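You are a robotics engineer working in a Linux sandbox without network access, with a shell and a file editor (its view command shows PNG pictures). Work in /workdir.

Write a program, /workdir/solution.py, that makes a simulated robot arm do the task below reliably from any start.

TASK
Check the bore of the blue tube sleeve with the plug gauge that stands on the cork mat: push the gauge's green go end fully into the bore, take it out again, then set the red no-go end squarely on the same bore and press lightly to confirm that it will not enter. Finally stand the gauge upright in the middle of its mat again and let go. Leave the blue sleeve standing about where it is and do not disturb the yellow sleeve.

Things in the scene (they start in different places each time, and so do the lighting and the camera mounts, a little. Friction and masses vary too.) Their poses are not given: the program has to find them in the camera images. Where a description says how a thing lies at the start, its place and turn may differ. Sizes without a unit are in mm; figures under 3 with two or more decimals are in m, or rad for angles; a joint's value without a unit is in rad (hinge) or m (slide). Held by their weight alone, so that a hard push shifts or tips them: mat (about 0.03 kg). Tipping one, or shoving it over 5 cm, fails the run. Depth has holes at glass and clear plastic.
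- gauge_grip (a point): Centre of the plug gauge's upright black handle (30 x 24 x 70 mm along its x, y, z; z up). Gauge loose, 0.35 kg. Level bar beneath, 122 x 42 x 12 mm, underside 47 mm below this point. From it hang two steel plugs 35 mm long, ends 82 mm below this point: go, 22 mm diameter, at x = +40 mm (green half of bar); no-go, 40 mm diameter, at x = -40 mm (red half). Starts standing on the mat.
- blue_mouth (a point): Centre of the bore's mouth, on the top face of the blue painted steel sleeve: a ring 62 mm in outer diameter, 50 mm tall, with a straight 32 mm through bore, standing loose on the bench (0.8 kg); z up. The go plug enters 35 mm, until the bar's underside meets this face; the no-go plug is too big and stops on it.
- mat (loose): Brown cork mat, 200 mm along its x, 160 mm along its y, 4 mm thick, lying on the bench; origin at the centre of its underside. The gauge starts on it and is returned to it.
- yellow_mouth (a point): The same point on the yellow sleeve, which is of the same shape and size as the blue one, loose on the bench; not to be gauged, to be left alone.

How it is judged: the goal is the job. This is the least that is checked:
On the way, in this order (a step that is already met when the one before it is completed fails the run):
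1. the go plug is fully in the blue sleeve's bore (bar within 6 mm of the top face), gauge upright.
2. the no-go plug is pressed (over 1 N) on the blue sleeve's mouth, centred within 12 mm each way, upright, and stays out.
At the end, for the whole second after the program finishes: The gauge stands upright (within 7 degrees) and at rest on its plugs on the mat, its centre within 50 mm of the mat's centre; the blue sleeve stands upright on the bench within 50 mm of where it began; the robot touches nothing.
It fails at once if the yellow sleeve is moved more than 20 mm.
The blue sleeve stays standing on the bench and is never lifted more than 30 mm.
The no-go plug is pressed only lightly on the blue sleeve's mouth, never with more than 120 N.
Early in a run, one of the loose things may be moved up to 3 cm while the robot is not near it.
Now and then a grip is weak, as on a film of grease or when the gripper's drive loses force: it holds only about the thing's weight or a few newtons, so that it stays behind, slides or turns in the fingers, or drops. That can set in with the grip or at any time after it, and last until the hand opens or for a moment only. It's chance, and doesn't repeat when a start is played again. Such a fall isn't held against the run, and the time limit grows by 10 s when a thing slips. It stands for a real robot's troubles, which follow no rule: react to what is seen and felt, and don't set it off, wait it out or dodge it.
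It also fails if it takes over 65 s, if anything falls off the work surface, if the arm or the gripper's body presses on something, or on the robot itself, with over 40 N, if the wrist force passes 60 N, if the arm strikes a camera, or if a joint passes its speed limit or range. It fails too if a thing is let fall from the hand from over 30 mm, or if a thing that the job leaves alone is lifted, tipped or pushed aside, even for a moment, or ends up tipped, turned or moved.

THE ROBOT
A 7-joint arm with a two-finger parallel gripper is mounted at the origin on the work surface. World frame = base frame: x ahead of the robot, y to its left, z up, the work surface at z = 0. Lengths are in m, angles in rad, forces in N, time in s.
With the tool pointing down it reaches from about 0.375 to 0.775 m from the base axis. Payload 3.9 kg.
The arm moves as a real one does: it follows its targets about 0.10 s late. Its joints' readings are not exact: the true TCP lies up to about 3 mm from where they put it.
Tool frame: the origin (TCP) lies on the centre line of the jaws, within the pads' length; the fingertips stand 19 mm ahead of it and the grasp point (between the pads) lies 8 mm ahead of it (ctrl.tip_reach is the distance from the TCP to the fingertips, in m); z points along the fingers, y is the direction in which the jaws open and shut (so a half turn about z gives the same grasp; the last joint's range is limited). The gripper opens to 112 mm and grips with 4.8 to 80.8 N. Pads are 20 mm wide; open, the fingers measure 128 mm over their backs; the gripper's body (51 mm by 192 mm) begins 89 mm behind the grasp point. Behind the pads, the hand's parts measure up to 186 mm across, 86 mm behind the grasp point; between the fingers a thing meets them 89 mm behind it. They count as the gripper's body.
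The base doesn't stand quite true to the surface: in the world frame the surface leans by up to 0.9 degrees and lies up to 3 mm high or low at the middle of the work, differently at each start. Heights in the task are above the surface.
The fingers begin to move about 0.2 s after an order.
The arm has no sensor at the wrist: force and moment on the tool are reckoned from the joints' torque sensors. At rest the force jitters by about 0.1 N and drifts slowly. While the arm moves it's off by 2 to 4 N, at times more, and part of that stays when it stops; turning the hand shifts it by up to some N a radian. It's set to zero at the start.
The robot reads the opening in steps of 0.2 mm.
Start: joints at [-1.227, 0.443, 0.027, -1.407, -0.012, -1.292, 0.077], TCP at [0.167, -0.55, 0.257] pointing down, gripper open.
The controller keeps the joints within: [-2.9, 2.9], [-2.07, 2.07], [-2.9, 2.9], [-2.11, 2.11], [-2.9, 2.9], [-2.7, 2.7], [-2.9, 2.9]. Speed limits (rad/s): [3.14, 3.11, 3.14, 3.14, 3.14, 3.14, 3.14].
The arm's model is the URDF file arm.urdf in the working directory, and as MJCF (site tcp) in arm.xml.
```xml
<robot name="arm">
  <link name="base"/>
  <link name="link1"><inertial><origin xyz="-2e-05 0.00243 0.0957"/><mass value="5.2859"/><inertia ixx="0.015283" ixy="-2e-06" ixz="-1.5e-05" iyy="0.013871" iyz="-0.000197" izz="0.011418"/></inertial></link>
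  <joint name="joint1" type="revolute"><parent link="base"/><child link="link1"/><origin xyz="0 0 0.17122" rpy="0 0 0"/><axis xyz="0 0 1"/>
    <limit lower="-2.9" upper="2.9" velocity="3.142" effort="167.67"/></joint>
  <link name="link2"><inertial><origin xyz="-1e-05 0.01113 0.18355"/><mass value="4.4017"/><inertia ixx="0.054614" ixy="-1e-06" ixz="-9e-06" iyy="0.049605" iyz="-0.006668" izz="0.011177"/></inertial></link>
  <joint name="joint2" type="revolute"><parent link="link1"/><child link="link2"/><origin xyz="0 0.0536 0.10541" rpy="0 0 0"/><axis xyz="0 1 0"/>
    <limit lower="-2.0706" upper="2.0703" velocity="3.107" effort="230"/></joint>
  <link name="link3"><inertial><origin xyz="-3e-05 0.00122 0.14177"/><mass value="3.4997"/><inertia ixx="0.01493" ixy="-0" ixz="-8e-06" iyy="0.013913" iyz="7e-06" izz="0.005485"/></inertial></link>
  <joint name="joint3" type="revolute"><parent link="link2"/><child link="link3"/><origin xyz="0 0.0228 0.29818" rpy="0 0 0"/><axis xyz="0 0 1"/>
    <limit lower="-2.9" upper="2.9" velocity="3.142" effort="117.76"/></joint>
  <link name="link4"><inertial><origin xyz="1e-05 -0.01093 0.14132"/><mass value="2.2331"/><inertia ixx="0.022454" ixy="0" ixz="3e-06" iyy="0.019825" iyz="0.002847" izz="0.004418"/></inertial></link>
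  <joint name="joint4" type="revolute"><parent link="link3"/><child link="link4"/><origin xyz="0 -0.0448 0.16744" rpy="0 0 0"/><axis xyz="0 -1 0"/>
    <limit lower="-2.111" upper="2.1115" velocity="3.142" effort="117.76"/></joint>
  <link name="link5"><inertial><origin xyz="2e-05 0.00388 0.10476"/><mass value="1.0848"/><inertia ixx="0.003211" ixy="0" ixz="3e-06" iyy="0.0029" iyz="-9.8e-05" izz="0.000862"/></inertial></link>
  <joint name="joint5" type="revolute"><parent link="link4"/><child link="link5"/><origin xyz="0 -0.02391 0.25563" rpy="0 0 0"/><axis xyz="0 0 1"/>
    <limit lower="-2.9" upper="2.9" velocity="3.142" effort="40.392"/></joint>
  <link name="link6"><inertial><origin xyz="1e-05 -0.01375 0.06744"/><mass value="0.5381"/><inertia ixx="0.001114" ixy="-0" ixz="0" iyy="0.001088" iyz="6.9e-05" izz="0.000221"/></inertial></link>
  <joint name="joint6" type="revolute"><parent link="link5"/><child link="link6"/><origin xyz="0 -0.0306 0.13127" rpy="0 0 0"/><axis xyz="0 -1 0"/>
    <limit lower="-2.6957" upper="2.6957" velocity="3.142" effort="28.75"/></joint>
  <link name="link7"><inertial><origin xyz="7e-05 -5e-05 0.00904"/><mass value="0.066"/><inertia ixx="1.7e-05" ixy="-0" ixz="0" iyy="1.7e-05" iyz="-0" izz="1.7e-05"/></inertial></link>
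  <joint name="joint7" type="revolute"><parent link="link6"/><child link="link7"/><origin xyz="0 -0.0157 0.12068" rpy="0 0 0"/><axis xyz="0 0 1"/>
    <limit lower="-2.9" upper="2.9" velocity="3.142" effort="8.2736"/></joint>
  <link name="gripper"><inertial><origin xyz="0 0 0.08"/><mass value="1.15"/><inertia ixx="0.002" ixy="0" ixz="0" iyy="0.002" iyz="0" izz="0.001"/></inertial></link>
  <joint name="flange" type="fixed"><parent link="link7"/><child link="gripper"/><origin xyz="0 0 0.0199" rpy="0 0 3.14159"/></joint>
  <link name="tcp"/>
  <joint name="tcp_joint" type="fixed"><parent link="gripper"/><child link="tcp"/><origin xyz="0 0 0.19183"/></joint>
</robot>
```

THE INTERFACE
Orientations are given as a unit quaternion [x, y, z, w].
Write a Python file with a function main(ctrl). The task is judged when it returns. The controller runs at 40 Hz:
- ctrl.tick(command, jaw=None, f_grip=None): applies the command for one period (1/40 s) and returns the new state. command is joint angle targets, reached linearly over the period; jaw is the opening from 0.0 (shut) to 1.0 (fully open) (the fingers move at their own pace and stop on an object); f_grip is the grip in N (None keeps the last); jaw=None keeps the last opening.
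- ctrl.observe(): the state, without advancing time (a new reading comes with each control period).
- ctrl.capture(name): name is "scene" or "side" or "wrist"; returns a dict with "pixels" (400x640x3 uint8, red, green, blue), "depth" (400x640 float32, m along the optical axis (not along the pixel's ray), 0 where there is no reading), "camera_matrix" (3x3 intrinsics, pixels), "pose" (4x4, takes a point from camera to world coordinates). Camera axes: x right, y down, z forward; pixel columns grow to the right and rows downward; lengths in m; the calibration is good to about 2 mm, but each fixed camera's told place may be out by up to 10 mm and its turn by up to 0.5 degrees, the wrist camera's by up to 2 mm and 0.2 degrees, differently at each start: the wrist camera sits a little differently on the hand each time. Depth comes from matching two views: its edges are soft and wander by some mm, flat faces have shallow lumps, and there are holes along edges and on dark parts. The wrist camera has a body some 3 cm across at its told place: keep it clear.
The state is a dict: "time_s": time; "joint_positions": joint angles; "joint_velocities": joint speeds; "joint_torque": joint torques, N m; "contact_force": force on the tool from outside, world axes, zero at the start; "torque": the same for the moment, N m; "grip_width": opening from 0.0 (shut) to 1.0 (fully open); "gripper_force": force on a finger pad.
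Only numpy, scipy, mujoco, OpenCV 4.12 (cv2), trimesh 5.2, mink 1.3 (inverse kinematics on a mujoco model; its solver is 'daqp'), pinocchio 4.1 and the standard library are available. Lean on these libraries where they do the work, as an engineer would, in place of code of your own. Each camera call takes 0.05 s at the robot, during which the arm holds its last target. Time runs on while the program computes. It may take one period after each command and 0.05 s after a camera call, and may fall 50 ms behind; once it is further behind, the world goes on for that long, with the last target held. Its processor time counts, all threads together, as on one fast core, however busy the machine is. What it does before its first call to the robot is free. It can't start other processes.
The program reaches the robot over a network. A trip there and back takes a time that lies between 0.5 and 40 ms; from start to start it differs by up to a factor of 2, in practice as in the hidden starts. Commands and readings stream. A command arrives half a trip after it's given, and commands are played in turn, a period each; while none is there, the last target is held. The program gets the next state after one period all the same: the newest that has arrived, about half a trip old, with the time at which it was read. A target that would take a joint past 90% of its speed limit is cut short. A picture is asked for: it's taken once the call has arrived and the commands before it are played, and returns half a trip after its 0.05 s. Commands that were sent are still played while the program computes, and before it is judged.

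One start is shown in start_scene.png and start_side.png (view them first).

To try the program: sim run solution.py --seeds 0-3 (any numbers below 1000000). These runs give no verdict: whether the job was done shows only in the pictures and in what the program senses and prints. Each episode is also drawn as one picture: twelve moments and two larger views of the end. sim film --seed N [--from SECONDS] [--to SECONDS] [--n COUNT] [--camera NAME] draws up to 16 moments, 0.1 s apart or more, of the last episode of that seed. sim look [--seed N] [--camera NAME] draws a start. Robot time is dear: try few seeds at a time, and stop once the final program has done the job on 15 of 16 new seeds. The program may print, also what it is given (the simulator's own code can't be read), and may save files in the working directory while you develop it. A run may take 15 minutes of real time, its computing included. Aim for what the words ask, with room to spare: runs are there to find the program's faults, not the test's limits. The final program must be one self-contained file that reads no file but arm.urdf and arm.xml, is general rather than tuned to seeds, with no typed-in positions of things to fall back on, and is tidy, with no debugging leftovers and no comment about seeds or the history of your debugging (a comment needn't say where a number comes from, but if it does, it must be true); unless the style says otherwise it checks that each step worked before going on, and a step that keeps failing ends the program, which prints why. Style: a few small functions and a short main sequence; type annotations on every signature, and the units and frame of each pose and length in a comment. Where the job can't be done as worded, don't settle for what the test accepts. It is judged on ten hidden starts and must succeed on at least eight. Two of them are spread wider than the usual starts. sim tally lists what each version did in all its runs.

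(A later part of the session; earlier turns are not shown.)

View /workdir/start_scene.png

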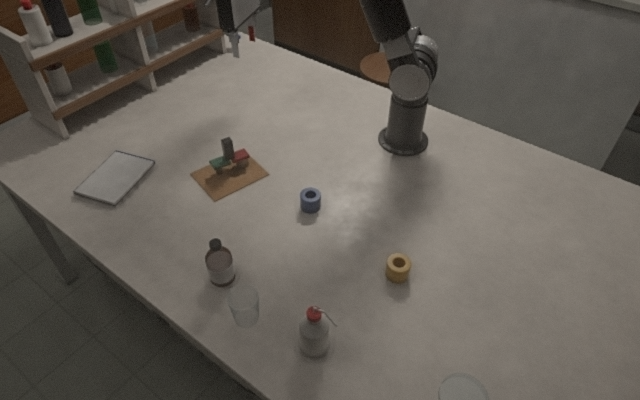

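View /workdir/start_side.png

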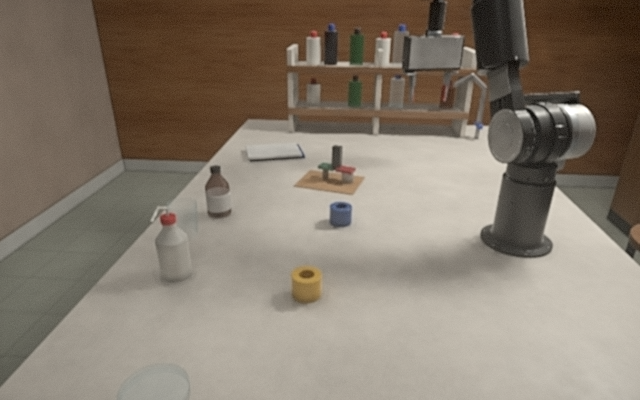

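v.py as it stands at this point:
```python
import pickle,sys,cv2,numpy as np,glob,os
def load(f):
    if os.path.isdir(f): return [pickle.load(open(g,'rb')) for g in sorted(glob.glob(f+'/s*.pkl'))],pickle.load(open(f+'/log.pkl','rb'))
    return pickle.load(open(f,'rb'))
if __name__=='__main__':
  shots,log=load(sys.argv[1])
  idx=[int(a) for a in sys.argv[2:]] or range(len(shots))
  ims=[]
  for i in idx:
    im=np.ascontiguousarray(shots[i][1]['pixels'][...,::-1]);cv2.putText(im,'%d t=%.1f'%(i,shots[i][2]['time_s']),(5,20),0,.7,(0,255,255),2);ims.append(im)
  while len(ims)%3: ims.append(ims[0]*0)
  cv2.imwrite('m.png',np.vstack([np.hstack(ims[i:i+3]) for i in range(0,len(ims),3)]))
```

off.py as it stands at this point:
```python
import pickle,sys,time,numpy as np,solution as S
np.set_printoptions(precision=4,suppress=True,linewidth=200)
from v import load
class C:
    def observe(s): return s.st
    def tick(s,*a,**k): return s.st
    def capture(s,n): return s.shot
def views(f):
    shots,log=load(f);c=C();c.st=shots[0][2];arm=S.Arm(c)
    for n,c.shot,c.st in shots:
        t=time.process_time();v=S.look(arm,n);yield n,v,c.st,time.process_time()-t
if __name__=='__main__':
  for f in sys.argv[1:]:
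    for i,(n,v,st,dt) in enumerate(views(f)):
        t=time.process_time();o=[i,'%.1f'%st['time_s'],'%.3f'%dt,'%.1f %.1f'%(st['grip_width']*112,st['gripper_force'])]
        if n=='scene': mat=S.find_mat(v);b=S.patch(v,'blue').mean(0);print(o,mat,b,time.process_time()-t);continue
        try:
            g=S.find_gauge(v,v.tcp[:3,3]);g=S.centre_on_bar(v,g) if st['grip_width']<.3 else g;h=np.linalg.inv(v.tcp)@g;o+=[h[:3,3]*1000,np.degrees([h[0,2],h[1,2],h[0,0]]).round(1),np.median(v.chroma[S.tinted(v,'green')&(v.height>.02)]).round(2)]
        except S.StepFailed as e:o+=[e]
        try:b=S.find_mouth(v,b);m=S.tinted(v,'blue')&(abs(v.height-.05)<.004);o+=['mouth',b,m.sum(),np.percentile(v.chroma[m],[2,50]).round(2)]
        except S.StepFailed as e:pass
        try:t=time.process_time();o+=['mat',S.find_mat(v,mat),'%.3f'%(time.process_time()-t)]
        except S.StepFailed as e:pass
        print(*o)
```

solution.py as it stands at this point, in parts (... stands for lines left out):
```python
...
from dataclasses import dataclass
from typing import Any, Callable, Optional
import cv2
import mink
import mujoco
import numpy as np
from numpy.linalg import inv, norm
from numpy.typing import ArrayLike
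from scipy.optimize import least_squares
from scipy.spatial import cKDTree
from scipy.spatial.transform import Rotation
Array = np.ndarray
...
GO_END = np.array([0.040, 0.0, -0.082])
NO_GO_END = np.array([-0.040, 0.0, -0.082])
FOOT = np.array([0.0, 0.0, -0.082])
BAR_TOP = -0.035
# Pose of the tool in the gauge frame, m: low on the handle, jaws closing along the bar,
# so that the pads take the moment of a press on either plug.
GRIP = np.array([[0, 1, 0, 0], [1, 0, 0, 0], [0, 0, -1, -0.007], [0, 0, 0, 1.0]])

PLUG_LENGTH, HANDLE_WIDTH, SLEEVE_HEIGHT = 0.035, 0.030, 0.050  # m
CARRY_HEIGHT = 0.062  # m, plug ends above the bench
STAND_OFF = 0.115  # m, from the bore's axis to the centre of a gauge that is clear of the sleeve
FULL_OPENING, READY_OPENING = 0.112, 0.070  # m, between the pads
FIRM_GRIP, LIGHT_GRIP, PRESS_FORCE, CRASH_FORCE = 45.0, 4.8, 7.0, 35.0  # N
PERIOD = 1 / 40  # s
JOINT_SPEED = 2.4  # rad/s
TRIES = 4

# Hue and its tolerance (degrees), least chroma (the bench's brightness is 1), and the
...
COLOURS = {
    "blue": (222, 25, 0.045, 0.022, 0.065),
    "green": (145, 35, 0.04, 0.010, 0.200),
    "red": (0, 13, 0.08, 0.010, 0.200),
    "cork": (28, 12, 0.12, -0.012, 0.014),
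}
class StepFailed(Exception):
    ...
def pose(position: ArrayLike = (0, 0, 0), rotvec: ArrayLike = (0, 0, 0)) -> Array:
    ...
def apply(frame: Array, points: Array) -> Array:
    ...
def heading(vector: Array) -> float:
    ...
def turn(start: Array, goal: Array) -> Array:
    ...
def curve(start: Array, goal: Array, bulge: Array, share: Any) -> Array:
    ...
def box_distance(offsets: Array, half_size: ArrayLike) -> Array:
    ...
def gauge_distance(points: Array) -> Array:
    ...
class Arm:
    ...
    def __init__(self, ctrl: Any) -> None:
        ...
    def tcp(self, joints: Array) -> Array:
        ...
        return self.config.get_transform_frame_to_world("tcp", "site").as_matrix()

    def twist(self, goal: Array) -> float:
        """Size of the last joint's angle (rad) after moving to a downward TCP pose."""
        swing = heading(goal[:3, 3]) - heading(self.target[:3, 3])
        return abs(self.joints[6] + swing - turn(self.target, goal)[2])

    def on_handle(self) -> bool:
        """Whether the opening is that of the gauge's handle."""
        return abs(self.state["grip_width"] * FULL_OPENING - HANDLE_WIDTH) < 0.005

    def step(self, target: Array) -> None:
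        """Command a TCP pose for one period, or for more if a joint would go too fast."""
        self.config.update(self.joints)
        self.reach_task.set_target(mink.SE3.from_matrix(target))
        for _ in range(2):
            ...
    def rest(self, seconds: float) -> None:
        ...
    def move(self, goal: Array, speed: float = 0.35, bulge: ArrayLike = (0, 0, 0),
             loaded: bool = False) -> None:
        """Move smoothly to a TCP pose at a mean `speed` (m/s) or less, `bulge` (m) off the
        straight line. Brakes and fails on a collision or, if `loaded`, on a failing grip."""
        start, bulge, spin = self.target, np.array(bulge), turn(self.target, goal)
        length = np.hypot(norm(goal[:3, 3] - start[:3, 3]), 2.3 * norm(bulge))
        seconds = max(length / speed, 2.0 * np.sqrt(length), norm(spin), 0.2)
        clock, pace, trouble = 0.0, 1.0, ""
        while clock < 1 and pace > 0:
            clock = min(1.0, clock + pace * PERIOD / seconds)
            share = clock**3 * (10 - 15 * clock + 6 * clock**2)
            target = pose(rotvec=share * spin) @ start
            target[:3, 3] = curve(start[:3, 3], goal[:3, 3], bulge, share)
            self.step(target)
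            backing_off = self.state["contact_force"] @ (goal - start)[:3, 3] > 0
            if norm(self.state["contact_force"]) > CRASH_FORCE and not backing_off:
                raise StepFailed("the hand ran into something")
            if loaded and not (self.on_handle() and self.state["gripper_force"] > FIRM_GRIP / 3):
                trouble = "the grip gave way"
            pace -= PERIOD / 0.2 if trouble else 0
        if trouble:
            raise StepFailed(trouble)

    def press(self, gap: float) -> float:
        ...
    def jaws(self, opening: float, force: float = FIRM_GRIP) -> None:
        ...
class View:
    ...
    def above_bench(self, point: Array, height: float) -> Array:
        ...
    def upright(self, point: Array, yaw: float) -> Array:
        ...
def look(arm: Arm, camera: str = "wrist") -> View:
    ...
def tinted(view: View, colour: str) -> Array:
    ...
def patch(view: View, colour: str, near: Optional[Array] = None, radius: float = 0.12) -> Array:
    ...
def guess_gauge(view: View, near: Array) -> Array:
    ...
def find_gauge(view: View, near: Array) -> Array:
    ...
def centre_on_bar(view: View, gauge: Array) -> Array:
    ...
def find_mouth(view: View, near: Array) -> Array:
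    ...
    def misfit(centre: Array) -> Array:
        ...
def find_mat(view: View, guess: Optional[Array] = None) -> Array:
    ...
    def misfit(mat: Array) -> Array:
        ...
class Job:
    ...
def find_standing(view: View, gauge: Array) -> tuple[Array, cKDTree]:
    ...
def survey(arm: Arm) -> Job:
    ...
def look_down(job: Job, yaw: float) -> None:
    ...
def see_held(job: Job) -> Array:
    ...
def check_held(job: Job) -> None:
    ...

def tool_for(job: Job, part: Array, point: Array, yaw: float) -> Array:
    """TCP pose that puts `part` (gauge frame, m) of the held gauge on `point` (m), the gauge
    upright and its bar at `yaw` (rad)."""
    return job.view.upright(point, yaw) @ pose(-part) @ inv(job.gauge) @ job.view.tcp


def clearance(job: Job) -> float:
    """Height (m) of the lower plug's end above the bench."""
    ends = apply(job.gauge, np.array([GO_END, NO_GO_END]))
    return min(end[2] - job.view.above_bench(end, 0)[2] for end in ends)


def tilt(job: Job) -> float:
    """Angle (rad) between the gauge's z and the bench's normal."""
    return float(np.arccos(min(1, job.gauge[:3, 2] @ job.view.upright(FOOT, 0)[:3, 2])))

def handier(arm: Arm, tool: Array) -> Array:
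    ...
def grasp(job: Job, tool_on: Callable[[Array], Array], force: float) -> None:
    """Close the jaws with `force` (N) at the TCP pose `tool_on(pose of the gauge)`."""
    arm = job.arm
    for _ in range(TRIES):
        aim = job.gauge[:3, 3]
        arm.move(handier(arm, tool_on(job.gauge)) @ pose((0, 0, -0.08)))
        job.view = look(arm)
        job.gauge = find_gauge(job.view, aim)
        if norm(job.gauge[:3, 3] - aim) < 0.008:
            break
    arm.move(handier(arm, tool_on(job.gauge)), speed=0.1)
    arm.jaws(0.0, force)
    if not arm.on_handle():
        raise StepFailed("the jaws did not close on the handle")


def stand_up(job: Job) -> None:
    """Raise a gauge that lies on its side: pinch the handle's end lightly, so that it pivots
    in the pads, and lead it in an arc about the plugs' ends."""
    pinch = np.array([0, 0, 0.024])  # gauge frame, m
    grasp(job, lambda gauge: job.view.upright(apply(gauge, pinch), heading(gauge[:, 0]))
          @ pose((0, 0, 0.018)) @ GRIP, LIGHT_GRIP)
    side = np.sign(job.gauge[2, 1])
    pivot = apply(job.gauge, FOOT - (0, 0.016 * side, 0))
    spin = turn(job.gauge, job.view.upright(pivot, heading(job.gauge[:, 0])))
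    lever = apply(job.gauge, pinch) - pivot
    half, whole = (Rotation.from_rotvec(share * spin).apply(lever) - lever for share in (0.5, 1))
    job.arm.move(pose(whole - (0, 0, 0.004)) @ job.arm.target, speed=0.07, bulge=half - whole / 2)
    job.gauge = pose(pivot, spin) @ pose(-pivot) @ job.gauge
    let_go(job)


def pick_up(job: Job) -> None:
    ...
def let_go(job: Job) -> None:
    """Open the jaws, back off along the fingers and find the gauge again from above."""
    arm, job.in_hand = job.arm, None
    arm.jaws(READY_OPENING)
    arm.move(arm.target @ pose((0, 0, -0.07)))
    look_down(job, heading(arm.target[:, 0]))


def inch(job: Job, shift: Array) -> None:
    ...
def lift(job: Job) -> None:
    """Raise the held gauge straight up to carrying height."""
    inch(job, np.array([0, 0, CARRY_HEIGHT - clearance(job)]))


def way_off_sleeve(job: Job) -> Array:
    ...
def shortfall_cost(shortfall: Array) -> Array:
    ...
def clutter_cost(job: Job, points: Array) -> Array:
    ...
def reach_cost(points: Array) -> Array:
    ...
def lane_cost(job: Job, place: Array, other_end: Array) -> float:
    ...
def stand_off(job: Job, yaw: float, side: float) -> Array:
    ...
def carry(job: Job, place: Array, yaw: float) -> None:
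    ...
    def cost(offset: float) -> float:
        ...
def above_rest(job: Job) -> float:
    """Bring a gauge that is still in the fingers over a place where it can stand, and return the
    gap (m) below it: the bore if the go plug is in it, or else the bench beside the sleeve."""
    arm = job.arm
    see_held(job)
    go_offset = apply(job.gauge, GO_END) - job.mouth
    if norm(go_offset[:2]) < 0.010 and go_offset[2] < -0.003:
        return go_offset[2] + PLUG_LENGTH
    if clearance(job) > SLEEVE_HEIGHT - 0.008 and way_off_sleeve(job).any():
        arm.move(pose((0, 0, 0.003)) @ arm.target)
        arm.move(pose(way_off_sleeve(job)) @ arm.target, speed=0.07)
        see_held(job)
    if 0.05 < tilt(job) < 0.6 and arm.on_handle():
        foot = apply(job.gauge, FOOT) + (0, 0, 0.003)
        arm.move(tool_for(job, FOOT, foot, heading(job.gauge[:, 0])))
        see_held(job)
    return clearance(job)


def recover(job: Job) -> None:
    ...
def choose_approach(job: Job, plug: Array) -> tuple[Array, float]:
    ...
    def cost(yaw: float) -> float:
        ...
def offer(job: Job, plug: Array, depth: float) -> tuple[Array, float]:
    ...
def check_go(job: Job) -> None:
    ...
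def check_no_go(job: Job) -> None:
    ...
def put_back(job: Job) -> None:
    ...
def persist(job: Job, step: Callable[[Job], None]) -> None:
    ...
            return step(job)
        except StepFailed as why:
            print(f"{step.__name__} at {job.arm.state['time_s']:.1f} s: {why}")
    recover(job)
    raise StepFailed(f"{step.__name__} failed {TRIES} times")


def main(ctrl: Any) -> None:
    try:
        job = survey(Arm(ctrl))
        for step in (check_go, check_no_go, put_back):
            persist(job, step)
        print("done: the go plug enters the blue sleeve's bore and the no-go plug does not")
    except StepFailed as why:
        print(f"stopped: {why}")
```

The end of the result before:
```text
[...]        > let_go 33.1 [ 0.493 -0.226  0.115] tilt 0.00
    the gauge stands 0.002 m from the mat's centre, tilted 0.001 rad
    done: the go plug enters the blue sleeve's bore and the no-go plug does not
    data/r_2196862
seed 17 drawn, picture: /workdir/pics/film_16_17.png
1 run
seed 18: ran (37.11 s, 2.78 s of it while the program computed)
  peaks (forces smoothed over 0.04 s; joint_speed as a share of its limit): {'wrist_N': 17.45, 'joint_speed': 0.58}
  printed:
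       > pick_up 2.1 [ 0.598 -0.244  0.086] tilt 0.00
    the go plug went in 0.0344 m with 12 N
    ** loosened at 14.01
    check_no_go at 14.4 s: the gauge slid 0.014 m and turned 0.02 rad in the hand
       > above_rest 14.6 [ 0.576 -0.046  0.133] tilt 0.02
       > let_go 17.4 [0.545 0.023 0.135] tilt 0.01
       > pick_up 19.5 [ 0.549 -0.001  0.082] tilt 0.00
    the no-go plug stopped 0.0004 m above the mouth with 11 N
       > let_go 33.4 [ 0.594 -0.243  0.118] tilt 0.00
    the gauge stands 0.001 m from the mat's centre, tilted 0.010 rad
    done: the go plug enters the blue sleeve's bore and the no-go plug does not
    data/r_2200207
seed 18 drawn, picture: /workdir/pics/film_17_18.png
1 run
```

```bash
cd /workdir; ls data/r_2193748 | tail -5; n=$(ls data/r_2193748/s* | wc -l); python v.py data/r_2193748 $((n-3)) $((n-2)) $((n-1)); sim film --seed 16 --from 17 --to 23.6 --n 12 --camera side
```

View /workdir/m.png

View /workdir/pics/film_15_16.png

```text
s014.pkl
s015.pkl
s016.pkl
s017.pkl
s018.pkl
picture: /workdir/pics/part_2_16.png
```

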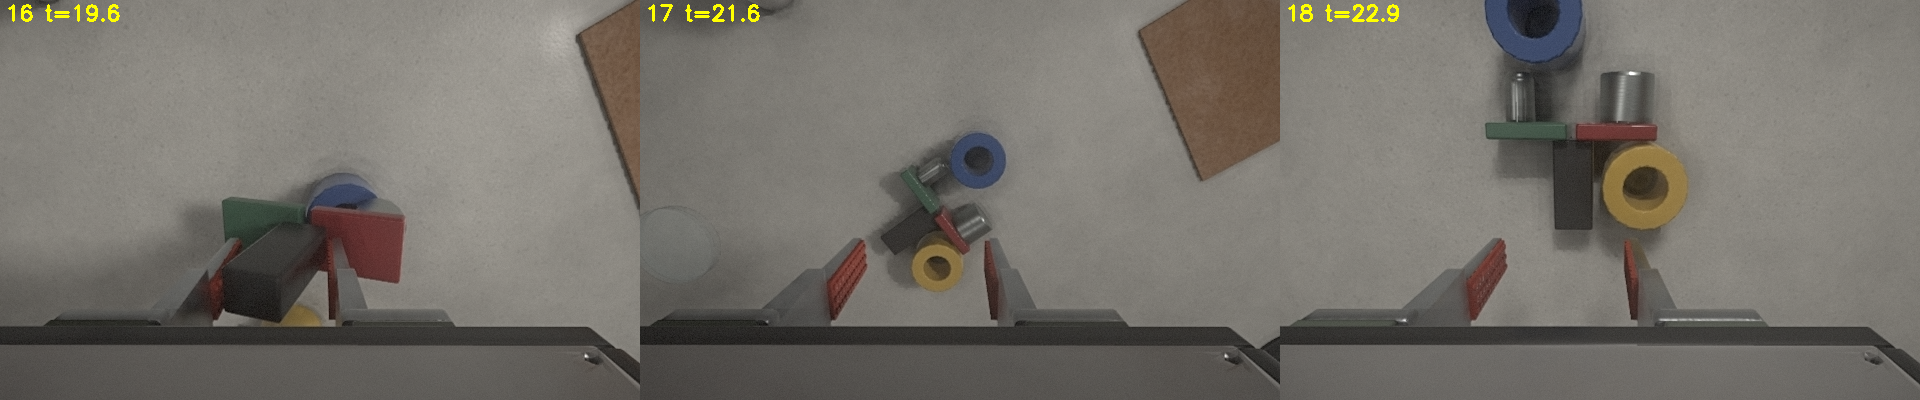

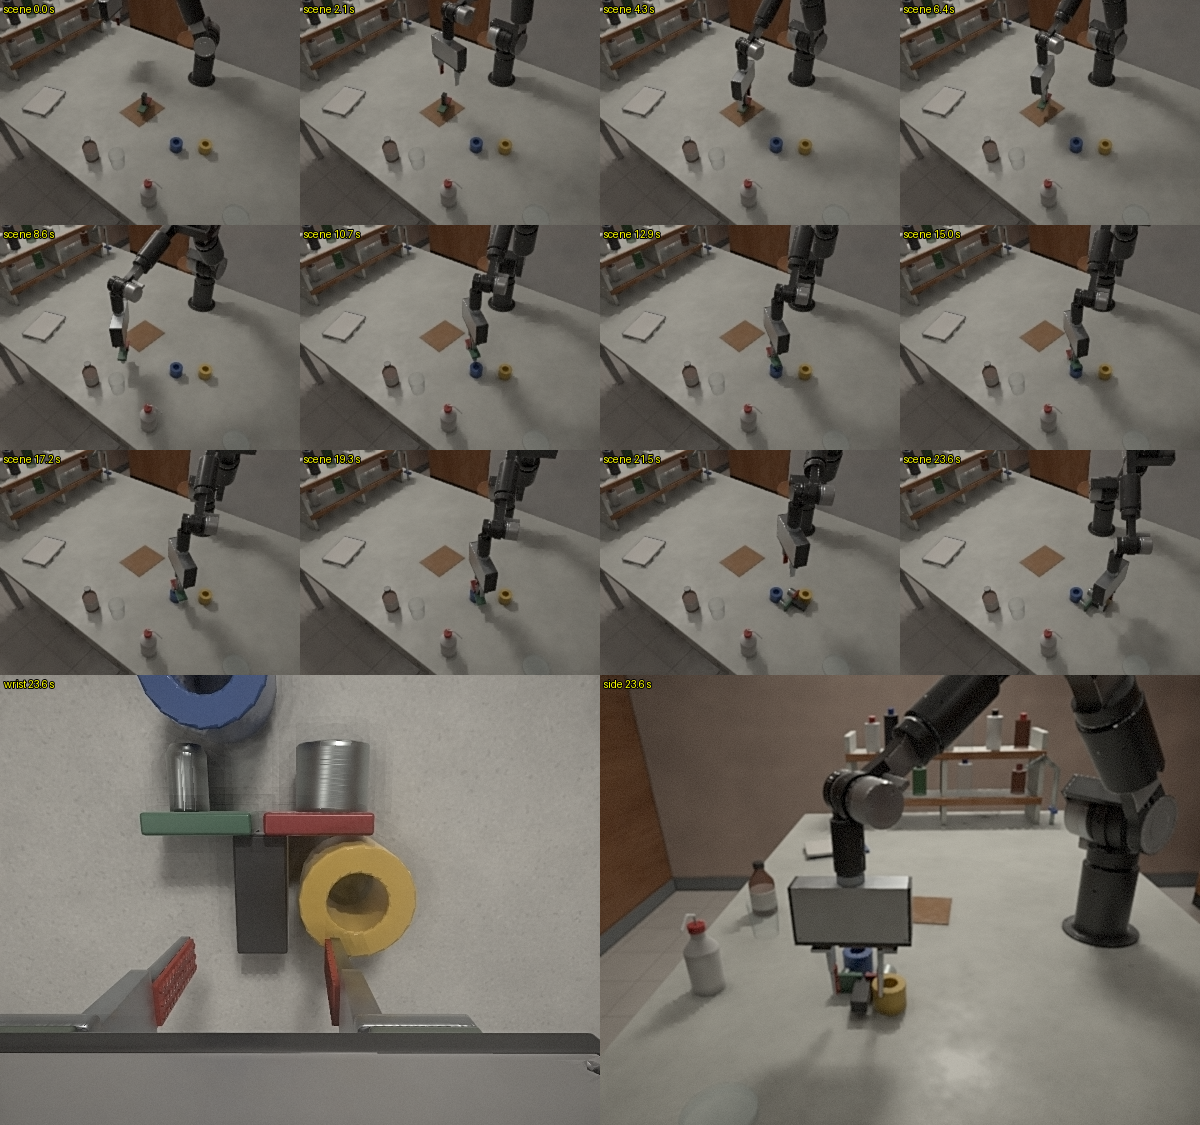

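```bash
cd /workdir; python - <<'E'
s=open('solution.py').read()
def rep(a,b):
    global s
    assert s.count(a)==1,a
    s=s.replace(a,b)
rep("FULL_OPENING, READY_OPENING = 0.112, 0.070  # m, between the pads","FULL_OPENING, RELEASE_OPENING, READY_OPENING = 0.112, 0.070, 0.048  # m, between the pads")
rep("    arm.jaws(READY_OPENING)\n","    arm.jaws(RELEASE_OPENING)\n")
rep("    arm.move(handier(arm, tool_on(job.gauge)), speed=0.1)\n","    arm.jaws(READY_OPENING)\n    arm.move(handier(arm, tool_on(job.gauge)), speed=0.1)\n")
rep('''        if norm(job.gauge[:3, 3] - aim) < 0.008:
            break
''','''        if norm(job.gauge[:3, 3] - aim) < 0.008:
            break
    else:
        raise StepFailed("the gauge does not stay in one place")
''')
rep('''    def on_handle(self) -> bool:
        """Whether the opening is that of the gauge's handle."""
        return abs(self.state["grip_width"] * FULL_OPENING - HANDLE_WIDTH) < 0.005
''','''    def holding(self) -> bool:
        """Whether the jaws, ordered shut, are kept apart by the handle."""
        return self.state["grip_width"] * FULL_OPENING > HANDLE_WIDTH - 0.004
''')
rep('''    if not arm.on_handle():
        raise StepFailed("the jaws did not close on the handle")''','''    if not arm.holding():
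        raise StepFailed("the jaws missed the handle")''')
s=s.replace("on_handle()","holding()")
rep('''    pinch = np.array([0, 0, 0.024])  # gauge frame, m
''','''    pinch = np.array([0, 0, 0.024])  # gauge frame, m
    beside = norm((job.view.points - apply(job.gauge, pinch))[:, :2], axis=1) < 0.035
    if np.sum(beside & (job.view.height > 0.044)) > 20:
        raise StepFailed("the gauge has fallen over and there is no room for the fingers")
''')
rep('''def clearance(job: Job) -> float:
    """Height (m) of the lower plug's end above the bench."""
    ends = apply(job.gauge, np.array([GO_END, NO_GO_END]))
    return min(end[2] - job.view.above_bench(end, 0)[2] for end in ends)
''','''def plug_heights(job: Job) -> list[float]:
    """Heights (m) of the two plugs' ends above the bench."""
    ends = apply(job.gauge, np.array([GO_END, NO_GO_END]))
    return [end[2] - job.view.above_bench(end, 0)[2] for end in ends]
''')
rep("if clearance(job) > SLEEVE_HEIGHT","if max(plug_heights(job)) > SLEEVE_HEIGHT")
s=s.replace("clearance(job)","min(plug_heights(job))")
open('solution.py','w').write(s)
E
cat > margins.py <<'E'
import sys,numpy as np,solution as S
from off import views,C,load
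from scipy.spatial import cKDTree
for f in sys.argv[1:]:
    shots,log=load(f);n,v,st,_=next(views(f));c=C();c.st=st;arm=S.Arm(c)
    T=np.array([arm.tcp(l[0]['joint_positions']) for l in log]);held=np.array([l[0]['gripper_force']>10 for l in log]);P=T[:,:3,3]
    ends=np.concatenate([P[held]+k*T[held,:3,1] for k in(-.06,0,.06)])[:,:2]
    mat=S.find_mat(v);far=np.linalg.norm(v.points[:,:2]-mat[:2],axis=1)>.13
    tall=v.points[far&(v.height>.07)&(v.height<.18)&(v.points[:,1]>-.5)];yel=v.points[far&(v.height>.03)&(v.height<.06)&(abs(v.hue-42)<15)&(v.chroma>.3)]
    r=np.linalg.norm(P[held,:2],axis=1);q=np.array([l[1] for l in log])
    F=np.array([l[0]['contact_force'][2] for l in log]);Z=np.array([arm.tcp(l[1])[2,3] for l in log]);dz=np.diff(Z);slow=abs(dz+.00075)<1e-5
    drift=[];i=1
    while i<len(dz):
        if slow[i] and not slow[i-1]:
            j=i
            while slow[j]:j+=1
            drift.append(round(F[i:j+1].max()-F[i],1));i=j
        i+=1
    print(f,'tall %.3f yellow %.3f r %.3f..%.3f q3 %.2f q7 %.2f'%(cKDTree(tall[:,:2]).query(ends)[0].min(),cKDTree(yel[:,:2]).query(ends)[0].min(),r.min(),r.max(),abs(q[:,2]).max(),abs(q[:,6]).max()),np.array(drift))
E
python margins.py data/r_217* data/r_218* data/r_219* data/r_22*
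```

```text
data/r_2178782 tall 0.246 yellow 0.050 r 0.456..0.563 q3 0.03 q7 1.52 [7.2 0.1 0.9]
data/r_2183354 tall 0.124 yellow 0.020 r 0.502..0.648 q3 0.03 q7 0.85 [1.2 0.7 0.  1.7]
data/r_2187816 tall 0.223 yellow 0.177 r 0.431..0.564 q3 0.03 q7 0.75 [0.  1.6 0.4 1.9]
data/r_2193748 tall 0.137 yellow 0.002 r 0.442..0.655 q3 0.03 q7 2.21 [2.6 0. ]
data/r_2196862 tall 0.127 yellow 0.223 r 0.516..0.652 q3 0.03 q7 2.44 [1.2 0.  0.  2. ]
data/r_2200207 tall 0.136 yellow 0.156 r 0.544..0.671 q3 0.03 q7 0.97 [0.2 3.3 0.  1.7]
```

```bash
cd /workdir; sed -n '300,640p' solution.py; awk 'length>100' solution.py
```

```text
    rays = apply(inv(gauge), view.points[tinted(view, "green") | tinted(view, "red")]) - eye
    hits = eye + rays * (BAR_TOP - eye[2]) / rays[:, 2:]
    along = hits[(abs(hits[:, 0]) < 0.067) & (abs(hits[:, 1]) < 0.018), 0]
    first, last = np.percentile(along, (0.3, 99.7)) if len(along) else (0, 0)
    return gauge @ pose(((first + last) / 2, 0, 0)) if last - first > 0.116 else gauge


def find_mouth(view: View, near: Array) -> Array:
    """Centre (m) of the blue sleeve's mouth: starting `near` it, shift a ring until it holds
    all that is in view of the sleeve's top face."""
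    rough = patch(view, "blue", near).mean(axis=0)
    top = view.points[(abs(view.height - SLEEVE_HEIGHT) < 0.004) & tinted(view, "blue")]
    top = top[norm(top[:, :2] - rough[:2], axis=1) < 0.065]
    if len(top) < 200:
        raise StepFailed("the blue sleeve's top face is not in view")

    def misfit(centre: Array) -> Array:
        return (abs(norm(top[:, :2] - centre, axis=1) - 0.0235) - 0.006).clip(min=0)

    fit = min((least_squares(misfit, start[:2], loss="soft_l1", f_scale=0.003, x_scale=0.01)
               for start in (near, rough)), key=lambda result: result.cost)
    return np.r_[fit.x, np.median(top[:, 2])]


def find_mat(view: View, guess: Optional[Array] = None) -> Array:
    """The mat's centre x, y (m) and yaw (rad): its outline must hold all the cork in view and
    no bare bench. With a `guess` in the same form, part of the mat is enough."""
    cork = patch(view, "cork", guess, 0.2)[::5, :2]
    if guess is None:
        centre, size, degrees = cv2.minAreaRect(cork.astype(np.float32))
        guess = np.r_[centre, np.radians(degrees + 90 * (size[0] < size[1]))]
    bare = view.points[(abs(view.height) < 0.006) & (view.chroma < 0.06)][::5, :2]
    bare = bare[norm(bare - guess[:2], axis=1) < 0.17]

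    def misfit(mat: Array) -> Array:
        axes = pose(rotvec=(0, 0, mat[2]))[:2, :2]
        outside = box_distance((np.r_[cork, bare] - mat[:2]) @ axes, (0.100, 0.080))
        return np.r_[outside[:len(cork)].clip(min=0), outside[len(cork):].clip(max=0)]

    return least_squares(misfit, guess, loss="soft_l1", f_scale=0.005, x_scale=(1, 1, 10),
                         ftol=1e-3, max_nfev=15).x


# ---------------------------------------------------------------- handling the gauge

@dataclass
class Job:
    """The arm and what was last seen."""
    arm: Arm
    view: View
    mat: Array  # centre x, y (m) and yaw (rad)
    mouth: Array  # centre of the blue sleeve's mouth, m
    clutter: cKDTree  # x, y (m) of all else that stands on the bench
    gauge: Array  # pose
    in_hand: Optional[Array] = None  # pose of the gauge in the tool frame when it was gripped


def find_standing(view: View, gauge: Array) -> tuple[Array, cKDTree]:
    """The blue sleeve's rough centre (m), and the x, y (m) of all that stands on the bench
    besides it and the gauge (a pose). What is too tall to pass over is given a wider berth."""
    blue = patch(view, "blue").mean(axis=0)
    places = view.points[:, :2]
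    others = ((view.height > 0.03) & (view.height < 0.14)
              & (norm(places - gauge[:2, 3], axis=1) > 0.08) & (norm(places - blue[:2], axis=1) > 0.05))
    ring = 0.07 * np.c_[np.cos(np.arange(8) * np.pi / 4), np.sin(np.arange(8) * np.pi / 4)]
    berths = places[others & (view.height > 0.07)][::5, None] + ring
    return blue, cKDTree(np.r_[places[others], berths.reshape(-1, 2)])


def survey(arm: Arm) -> Job:
    """Find everything roughly with the scene camera, then the gauge with the wrist camera."""
    view = look(arm, "scene")
    mat = find_mat(view)
    on_mat = view.points[(view.height > 0.03) & (view.height < 0.14)
                         & (norm(view.points[:, :2] - mat[:2], axis=1) < 0.1)]
    if len(on_mat) == 0:
        raise StepFailed("nothing stands on the mat")
    gauge = pose(np.median(on_mat, axis=0))
    job = Job(arm, view, mat, *find_standing(view, gauge), gauge)
    look_down(job, heading(mat))
    return job


def look_down(job: Job, yaw: float) -> None:
    """Look from high above where the gauge was last, the tool's x at `yaw` (rad)."""
    place = job.gauge[:3, 3]
    above = job.view.upright(job.view.above_bench(place, 0.25), yaw)
    job.arm.move(above @ pose((-0.03, 0, 0), (np.pi, 0, 0)))
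    job.view = look(job.arm)
    job.gauge = find_gauge(job.view, place)


def see_held(job: Job) -> Array:
    """Look at the gauge in the hand and return its pose in the tool frame."""
    job.view = look(job.arm)
    job.gauge = centre_on_bar(job.view, find_gauge(job.view, job.view.tcp[:3, 3]))
    return inv(job.view.tcp) @ job.gauge


def check_held(job: Job) -> None:
    """Fail if the gauge has moved in the fingers since it was gripped."""
    held = see_held(job)
    slide, swing = norm(held[:3, 3] - job.in_hand[:3, 3]), norm(turn(job.in_hand, held))
    if slide > 0.004 or swing > 0.05:
        raise StepFailed(f"the gauge slid {slide:.3f} m and turned {swing:.2f} rad in the hand")


def tool_for(job: Job, part: Array, point: Array, yaw: float) -> Array:
    """TCP pose that puts `part` (gauge frame, m) of the held gauge on `point` (m), the gauge
    upright and its bar at `yaw` (rad)."""
    return job.view.upright(point, yaw) @ pose(-part) @ inv(job.gauge) @ job.view.tcp


def plug_heights(job: Job) -> list[float]:
    """Heights (m) of the two plugs' ends above the bench."""
    ends = apply(job.gauge, np.array([GO_END, NO_GO_END]))
    return [end[2] - job.view.above_bench(end, 0)[2] for end in ends]


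def tilt(job: Job) -> float:
    """Angle (rad) between the gauge's z and the bench's normal."""
    return float(np.arccos(min(1, job.gauge[:3, 2] @ job.view.upright(FOOT, 0)[:3, 2])))


def handier(arm: Arm, tool: Array) -> Array:
    """A TCP pose or its half turn about z, whichever suits the wrist better."""
    return min(tool, tool @ pose(rotvec=(0, 0, np.pi)),
               key=lambda goal: arm.twist(goal) + norm(turn(arm.target, goal)))


def grasp(job: Job, tool_on: Callable[[Array], Array], force: float) -> None:
    """Close the jaws with `force` (N) at the TCP pose `tool_on(pose of the gauge)`."""
    arm = job.arm
    for _ in range(TRIES):
        aim = job.gauge[:3, 3]
        arm.move(handier(arm, tool_on(job.gauge)) @ pose((0, 0, -0.08)))
        job.view = look(arm)
        job.gauge = find_gauge(job.view, aim)
        if norm(job.gauge[:3, 3] - aim) < 0.008:
            break
    else:
        raise StepFailed("the gauge does not stay in one place")
    arm.jaws(READY_OPENING)
    arm.move(handier(arm, tool_on(job.gauge)), speed=0.1)
    arm.jaws(0.0, force)
    if not arm.holding():
        raise StepFailed("the jaws missed the handle")


def stand_up(job: Job) -> None:
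    """Raise a gauge that lies on its side: pinch the handle's end lightly, so that it pivots
    in the pads, and lead it in an arc about the plugs' ends."""
    pinch = np.array([0, 0, 0.024])  # gauge frame, m
    beside = norm((job.view.points - apply(job.gauge, pinch))[:, :2], axis=1) < 0.035
    if np.sum(beside & (job.view.height > 0.044)) > 20:
        raise StepFailed("the gauge has fallen over and there is no room for the fingers")
    grasp(job, lambda gauge: job.view.upright(apply(gauge, pinch), heading(gauge[:, 0]))
          @ pose((0, 0, 0.018)) @ GRIP, LIGHT_GRIP)
    side = np.sign(job.gauge[2, 1])
    pivot = apply(job.gauge, FOOT - (0, 0.016 * side, 0))
    spin = turn(job.gauge, job.view.upright(pivot, heading(job.gauge[:, 0])))
    lever = apply(job.gauge, pinch) - pivot
    half, whole = (Rotation.from_rotvec(share * spin).apply(lever) - lever for share in (0.5, 1))
    job.arm.move(pose(whole - (0, 0, 0.004)) @ job.arm.target, speed=0.07, bulge=half - whole / 2)
    job.gauge = pose(pivot, spin) @ pose(-pivot) @ job.gauge
    let_go(job)


def pick_up(job: Job) -> None:
    """Grip the gauge where it was last seen and note how it sits in the hand."""
    if abs(job.gauge[2, 1]) > 0.7:
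        stand_up(job)
    if tilt(job) > 0.9:
        raise StepFailed("the gauge lies so that its handle cannot be gripped from above")
    grasp(job, lambda gauge: gauge @ GRIP, FIRM_GRIP)
    job.in_hand = see_held(job)


def let_go(job: Job) -> None:
    """Open the jaws, back off along the fingers and find the gauge again from above."""
    arm, job.in_hand = job.arm, None
    arm.jaws(RELEASE_OPENING)
    arm.move(arm.target @ pose((0, 0, -0.07)))
    look_down(job, heading(arm.target[:, 0]))


def inch(job: Job, shift: Array) -> None:
    """Shift the held gauge (m) in short hops, looking after each that it has not slipped."""
    hops = int(norm(shift) / 0.042) + 1
    for _ in range(hops):
        job.arm.move(pose(shift / hops) @ job.arm.target, loaded=True)
        check_held(job)


def lift(job: Job) -> None:
    """Raise the held gauge straight up to carrying height."""
    inch(job, np.array([0, 0, CARRY_HEIGHT - min(plug_heights(job))]))


def way_off_sleeve(job: Job) -> Array:
    """Shift (m) along the bar that takes the gauge clear of the blue sleeve without passing
    the go plug over the bore; zero if it is clear already."""
    yaw = heading(job.gauge[:, 0])
    along, across, _ = apply(inv(job.view.upright(apply(job.gauge, FOOT), yaw)), job.mouth)
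    if abs(across) > 0.065 or abs(along) > STAND_OFF - 0.015:
        return np.zeros(3)
    shift = along + (-STAND_OFF if along > GO_END[0] - 0.008 else STAND_OFF)
    return shift * job.view.upright(FOOT, yaw)[:3, 0]


def shortfall_cost(shortfall: Array) -> Array:
    """Cost of falling short of a wanted distance (m): slight for 2 cm, steep beyond 4 cm."""
    return (shortfall.clip(min=0) / 0.035)**4


def clutter_cost(job: Job, points: Array) -> Array:
    """Cost of bringing the gauge to each point (m) for being near other things."""
    return shortfall_cost(0.1 - job.clutter.query(points[:, :2])[0])


def reach_cost(points: Array) -> Array:
    """Cost of bringing the TCP to each point (m) for being near or past the ends of its reach."""
    excess = abs(norm(points[:, :2], axis=1) - 0.585) - 0.145
    return shortfall_cost(excess) + 1000 * (excess > 0.06)


def lane_cost(job: Job, place: Array, other_end: Array) -> float:
    """Cost of sliding the gauge between `place` and the sleeve and of the trip between `place`
    and `other_end` (all m)."""
    outward = (place - job.mouth) / STAND_OFF
    swept = job.mouth + np.linspace(-1, 1, 11)[:, None] * (STAND_OFF + GO_END[0]) * outward
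    reached = job.mouth + np.linspace(-GO_END[0], STAND_OFF, 5)[:, None] * outward
    return clutter_cost(job, swept).max() + reach_cost(reached).max() + 8 * norm((place - other_end)[:2])


def stand_off(job: Job, yaw: float, side: float) -> Array:
    """Place (m) clear of the sleeve, along the direction `yaw` (rad) to its `side` (+1 or -1)."""
    return apply(job.view.upright(job.mouth, yaw), np.array([side * STAND_OFF, 0, 0]))


def carry(job: Job, place: Array, yaw: float) -> None:
    """Carry the gauge to above `place` (m), bar at `yaw` (rad). It clears the sleeves, but
    goes round them all the same, since it would strike them if it slid down."""
    goal = tool_for(job, FOOT, job.view.above_bench(place, CARRY_HEIGHT), yaw)
    start, end = job.arm.target[:3, 3], goal[:3, 3]
    sideways = np.cross(end - start, (0, 0, 1)) / max(norm(end - start), 0.1)

    def cost(offset: float) -> float:
        path = curve(start, end, offset * sideways, np.linspace(0, 1, 25)[:, None])
        near_blue = shortfall_cost(0.12 - norm(path[:, :2] - job.mouth[:2], axis=1))
        return abs(offset) + np.mean(clutter_cost(job, path) + reach_cost(path) + near_blue)

    offset = min(np.linspace(-0.2, 0.2, 21), key=cost)
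    job.arm.move(goal, speed=0.2, bulge=offset * sideways, loaded=True)
    check_held(job)


def above_rest(job: Job) -> float:
    """Bring a gauge that is still in the fingers over a place where it can stand, and return the
    gap (m) below it: the bore if the go plug is in it, or else the bench beside the sleeve."""
    arm = job.arm
    see_held(job)
    go_offset = apply(job.gauge, GO_END) - job.mouth
    if norm(go_offset[:2]) < 0.010 and go_offset[2] < -0.003:
        return go_offset[2] + PLUG_LENGTH
    if max(plug_heights(job)) > SLEEVE_HEIGHT - 0.008 and way_off_sleeve(job).any():
        arm.move(pose((0, 0, 0.003)) @ arm.target)
        arm.move(pose(way_off_sleeve(job)) @ arm.target, speed=0.07)
        see_held(job)
    if 0.05 < tilt(job) < 0.6 and arm.holding():
        foot = apply(job.gauge, FOOT) + (0, 0, 0.003)
        arm.move(tool_for(job, FOOT, foot, heading(job.gauge[:, 0])))
        see_held(job)
    return min(plug_heights(job))


def recover(job: Job) -> None:
    """After a failed step, set the gauge down if it is still held, let go and find it again."""
    arm = job.arm
    if job.in_hand is not None:
        try:
            gap = above_rest(job) if arm.holding() else 0.0
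        except StepFailed as why:
            print(f"setting the gauge down by feel: {why}")
            gap = CARRY_HEIGHT + 0.02
        if arm.holding():
            arm.press(gap)
        job.gauge = pose(arm.target[:3, 3])
    let_go(job)


# ---------------------------------------------------------------- the job

def choose_approach(job: Job, plug: Array) -> tuple[Array, float]:
    """Place (m) and yaw (rad) from which to slide the gauge along its bar, `plug` (gauge frame,
    m) leading, over the bore."""
    now, side = heading(job.gauge[:, 0]), -np.sign(plug[0])

    def cost(yaw: float) -> float:
        place = stand_off(job, yaw, side)
        overwound = job.arm.twist(tool_for(job, FOOT, place, yaw)) > 2.3
        return lane_cost(job, place, job.gauge[:3, 3]) + 0.3 * abs(yaw - now) + 2000 * overwound

    best = min(now + np.linspace(-2.6, 2.6, 27), key=cost)
    return stand_off(job, best, side), best


def offer(job: Job, plug: Array, depth: float) -> tuple[Array, float]:
    """Centre `plug` (its end in the gauge frame, m) over the bore and press it down, expecting
    it to go in by `depth` (m). Returns its end's offset from the mouth (m) and the force (N)."""
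    lift(job)
    if norm(job.gauge[:2, 3] - job.mouth[:2]) > 0.2:  # the hand does not hide the sleeve
        job.mouth, job.clutter = find_standing(look(job.arm, "scene"), job.gauge)
    if not way_off_sleeve(job).any() or tilt(job) > 0.3:
        carry(job, *choose_approach(job, plug))
    yaw, hover = heading(job.gauge[:, 0]), CARRY_HEIGHT - SLEEVE_HEIGHT
    for _ in range(8):
        job.mouth = find_mouth(job.view, job.mouth)
        shift = job.mouth + (0, 0, hover) - apply(job.gauge, plug)
        if norm(shift) < 0.002 and tilt(job) < 0.03:
            break
        hop = apply(job.gauge, plug) + shift / (int(norm(shift) / 0.042) + 1)
        job.arm.move(tool_for(job, plug, hop, yaw), loaded=True)
        check_held(job)
    else:
        raise StepFailed("the plug could not be centred over the bore")
    force = job.arm.press(depth - shift[2] + hover)
    see_held(job)
    return apply(job.gauge, plug) - job.mouth, force


def check_go(job: Job) -> None:
    """Push the go plug into the bore until the bar meets the sleeve."""
    offset, force = offer(job, GO_END, PLUG_LENGTH)
    report = f"the go plug went in {-offset[2]:.4f} m with {force:.0f} N"
    if abs(offset[2] + PLUG_LENGTH) > 0.0025 or norm(offset[:2]) > 0.008 or tilt(job) > 0.06:
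        raise StepFailed(f"{report}, and is not seated")
    print(report)


def check_no_go(job: Job) -> None:
              & (norm(places - gauge[:2, 3], axis=1) > 0.08) & (norm(places - blue[:2], axis=1) > 0.05))
    return clutter_cost(job, swept).max() + reach_cost(reached).max() + 8 * norm((place - other_end)[:2])
```

```bash
cd /workdir; python - <<'E'
s=open('solution.py').read()
def rep(a,b):
    global s
    assert s.count(a)==1,a
    s=s.replace(a,b)
rep('''              & (norm(places - gauge[:2, 3], axis=1) > 0.08) & (norm(places - blue[:2], axis=1) > 0.05))
''','''              & (norm(places - gauge[:2, 3], axis=1) > 0.095)
              & (norm(places - blue[:2], axis=1) > 0.05))
''')
rep('''    return clutter_cost(job, swept).max() + reach_cost(reached).max() + 8 * norm((place - other_end)[:2])
''','''    trip = norm(place[:2] - other_end[:2])
    return clutter_cost(job, swept).max() + reach_cost(reached).max() + 8 * trip
''')
rep('''def main(ctrl: Any) -> None:
''','''def main(ctrl: Any) -> None:
    """Do the job, or print why it could not be done."""
''')
rep('''    def misfit(centre: Array) -> Array:
''','''    def misfit(centre: Array) -> Array:  # m by which each point is off the face's middle band
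''')
open('solution.py','w').write(s)
E
sim run solution.py --seeds 100-103
```

```text
seed 100: ran (34.18 s, 2.22 s of it while the program computed)
  peaks (forces smoothed over 0.04 s; joint_speed as a share of its limit): {'wrist_N': 12.59, 'joint_speed': 0.56}
  printed:
    the go plug went in 0.0345 m with 12 N
    the no-go plug stopped 0.0004 m above the mouth with 13 N
    the gauge stands 0.001 m from the mat's centre, tilted 0.005 rad
    done: the go plug enters the blue sleeve's bore and the no-go plug does not
seed 101: ran (33.83 s, 2.33 s of it while the program computed)
  peaks (forces smoothed over 0.04 s; joint_speed as a share of its limit): {'wrist_N': 10.75, 'joint_speed': 0.56}
  printed:
    the go plug went in 0.0349 m with 12 N
    the no-go plug stopped -0.0003 m above the mouth with 15 N
    the gauge stands 0.002 m from the mat's centre, tilted 0.009 rad
    done: the go plug enters the blue sleeve's bore and the no-go plug does not
seed 102: ran (30.67 s, 2.15 s of it while the program computed)
  peaks (forces smoothed over 0.04 s; joint_speed as a share of its limit): {'wrist_N': 10.61, 'joint_speed': 0.48}
  printed:
    the go plug went in 0.0350 m with 13 N
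    the no-go plug stopped -0.0002 m above the mouth with 12 N
    the gauge stands 0.002 m from the mat's centre, tilted 0.002 rad
    done: the go plug enters the blue sleeve's bore and the no-go plug does not
seed 103: ran (39.95 s, 2.86 s of it while the program computed)
  peaks (forces smoothed over 0.04 s; joint_speed as a share of its limit): {'wrist_N': 13.97, 'joint_speed': 0.43}
  printed:
    the go plug went in 0.0348 m with 11 N
    check_no_go at 15.2 s: the gauge slid 0.004 m and turned 0.00 rad in the hand
    the no-go plug stopped 0.0000 m above the mouth with 12 N
    the gauge stands 0.001 m from the mat's centre, tilted 0.003 rad
    done: the go plug enters the blue sleeve's bore and the no-go plug does not
seed 100 drawn, picture: /workdir/pics/film_21_100.png
seed 101 drawn, picture: /workdir/pics/film_21_101.png
seed 102 drawn, picture: /workdir/pics/film_21_102.png
seed 103 drawn, picture: /workdir/pics/film_21_103.png
4 run
```

View /workdir/pics/film_21_103.png

```bash
cd /workdir; sim run solution.py --seeds 104-107
```

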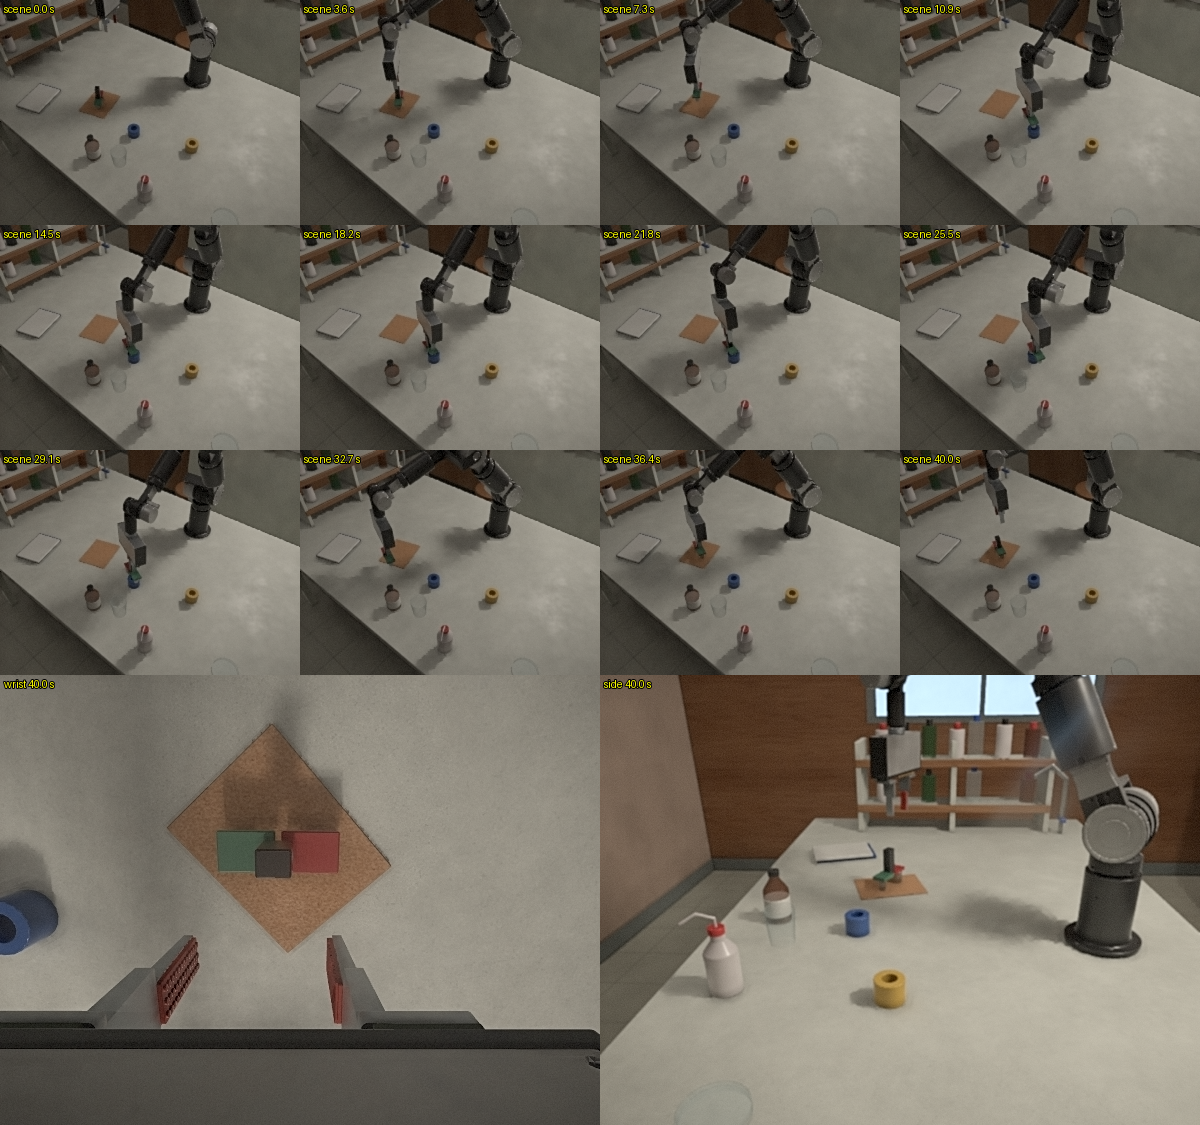

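```text
seed 104: ran (31.1 s, 1.97 s of it while the program computed)
  peaks (forces smoothed over 0.04 s; joint_speed as a share of its limit): {'wrist_N': 15.06, 'joint_speed': 0.6}
  printed:
    the go plug went in 0.0349 m with 12 N
    the no-go plug stopped -0.0002 m above the mouth with 15 N
    the gauge stands 0.002 m from the mat's centre, tilted 0.009 rad
    done: the go plug enters the blue sleeve's bore and the no-go plug does not
seed 105: ran (29.06 s, 2.19 s of it while the program computed)
  peaks (forces smoothed over 0.04 s; joint_speed as a share of its limit): {'wrist_N': 10.49, 'joint_speed': 0.6}
  printed:
    the go plug went in 0.0347 m with 13 N
    the no-go plug stopped -0.0001 m above the mouth with 14 N
    the gauge stands 0.001 m from the mat's centre, tilted 0.013 rad
    done: the go plug enters the blue sleeve's bore and the no-go plug does not
seed 106: ran (29.23 s, 1.98 s of it while the program computed)
  peaks (forces smoothed over 0.04 s; joint_speed as a share of its limit): {'wrist_N': 10.64, 'joint_speed': 0.59}
  printed:
    the go plug went in 0.0347 m with 13 N
    the no-go plug stopped 0.0002 m above the mouth with 14 N
    the gauge stands 0.001 m from the mat's centre, tilted 0.004 rad
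    done: the go plug enters the blue sleeve's bore and the no-go plug does not
seed 107: ran (30.89 s, 2.09 s of it while the program computed)
  peaks (forces smoothed over 0.04 s; joint_speed as a share of its limit): {'wrist_N': 11.49, 'joint_speed': 0.58}
  printed:
    the go plug went in 0.0346 m with 16 N
    the no-go plug stopped 0.0001 m above the mouth with 13 N
    the gauge stands 0.001 m from the mat's centre, tilted 0.005 rad
    done: the go plug enters the blue sleeve's bore and the no-go plug does not
seed 104 drawn, picture: /workdir/pics/film_25_104.png
seed 105 drawn, picture: /workdir/pics/film_25_105.png
seed 106 drawn, picture: /workdir/pics/film_25_106.png
seed 107 drawn, picture: /workdir/pics/film_25_107.png
4 run
```

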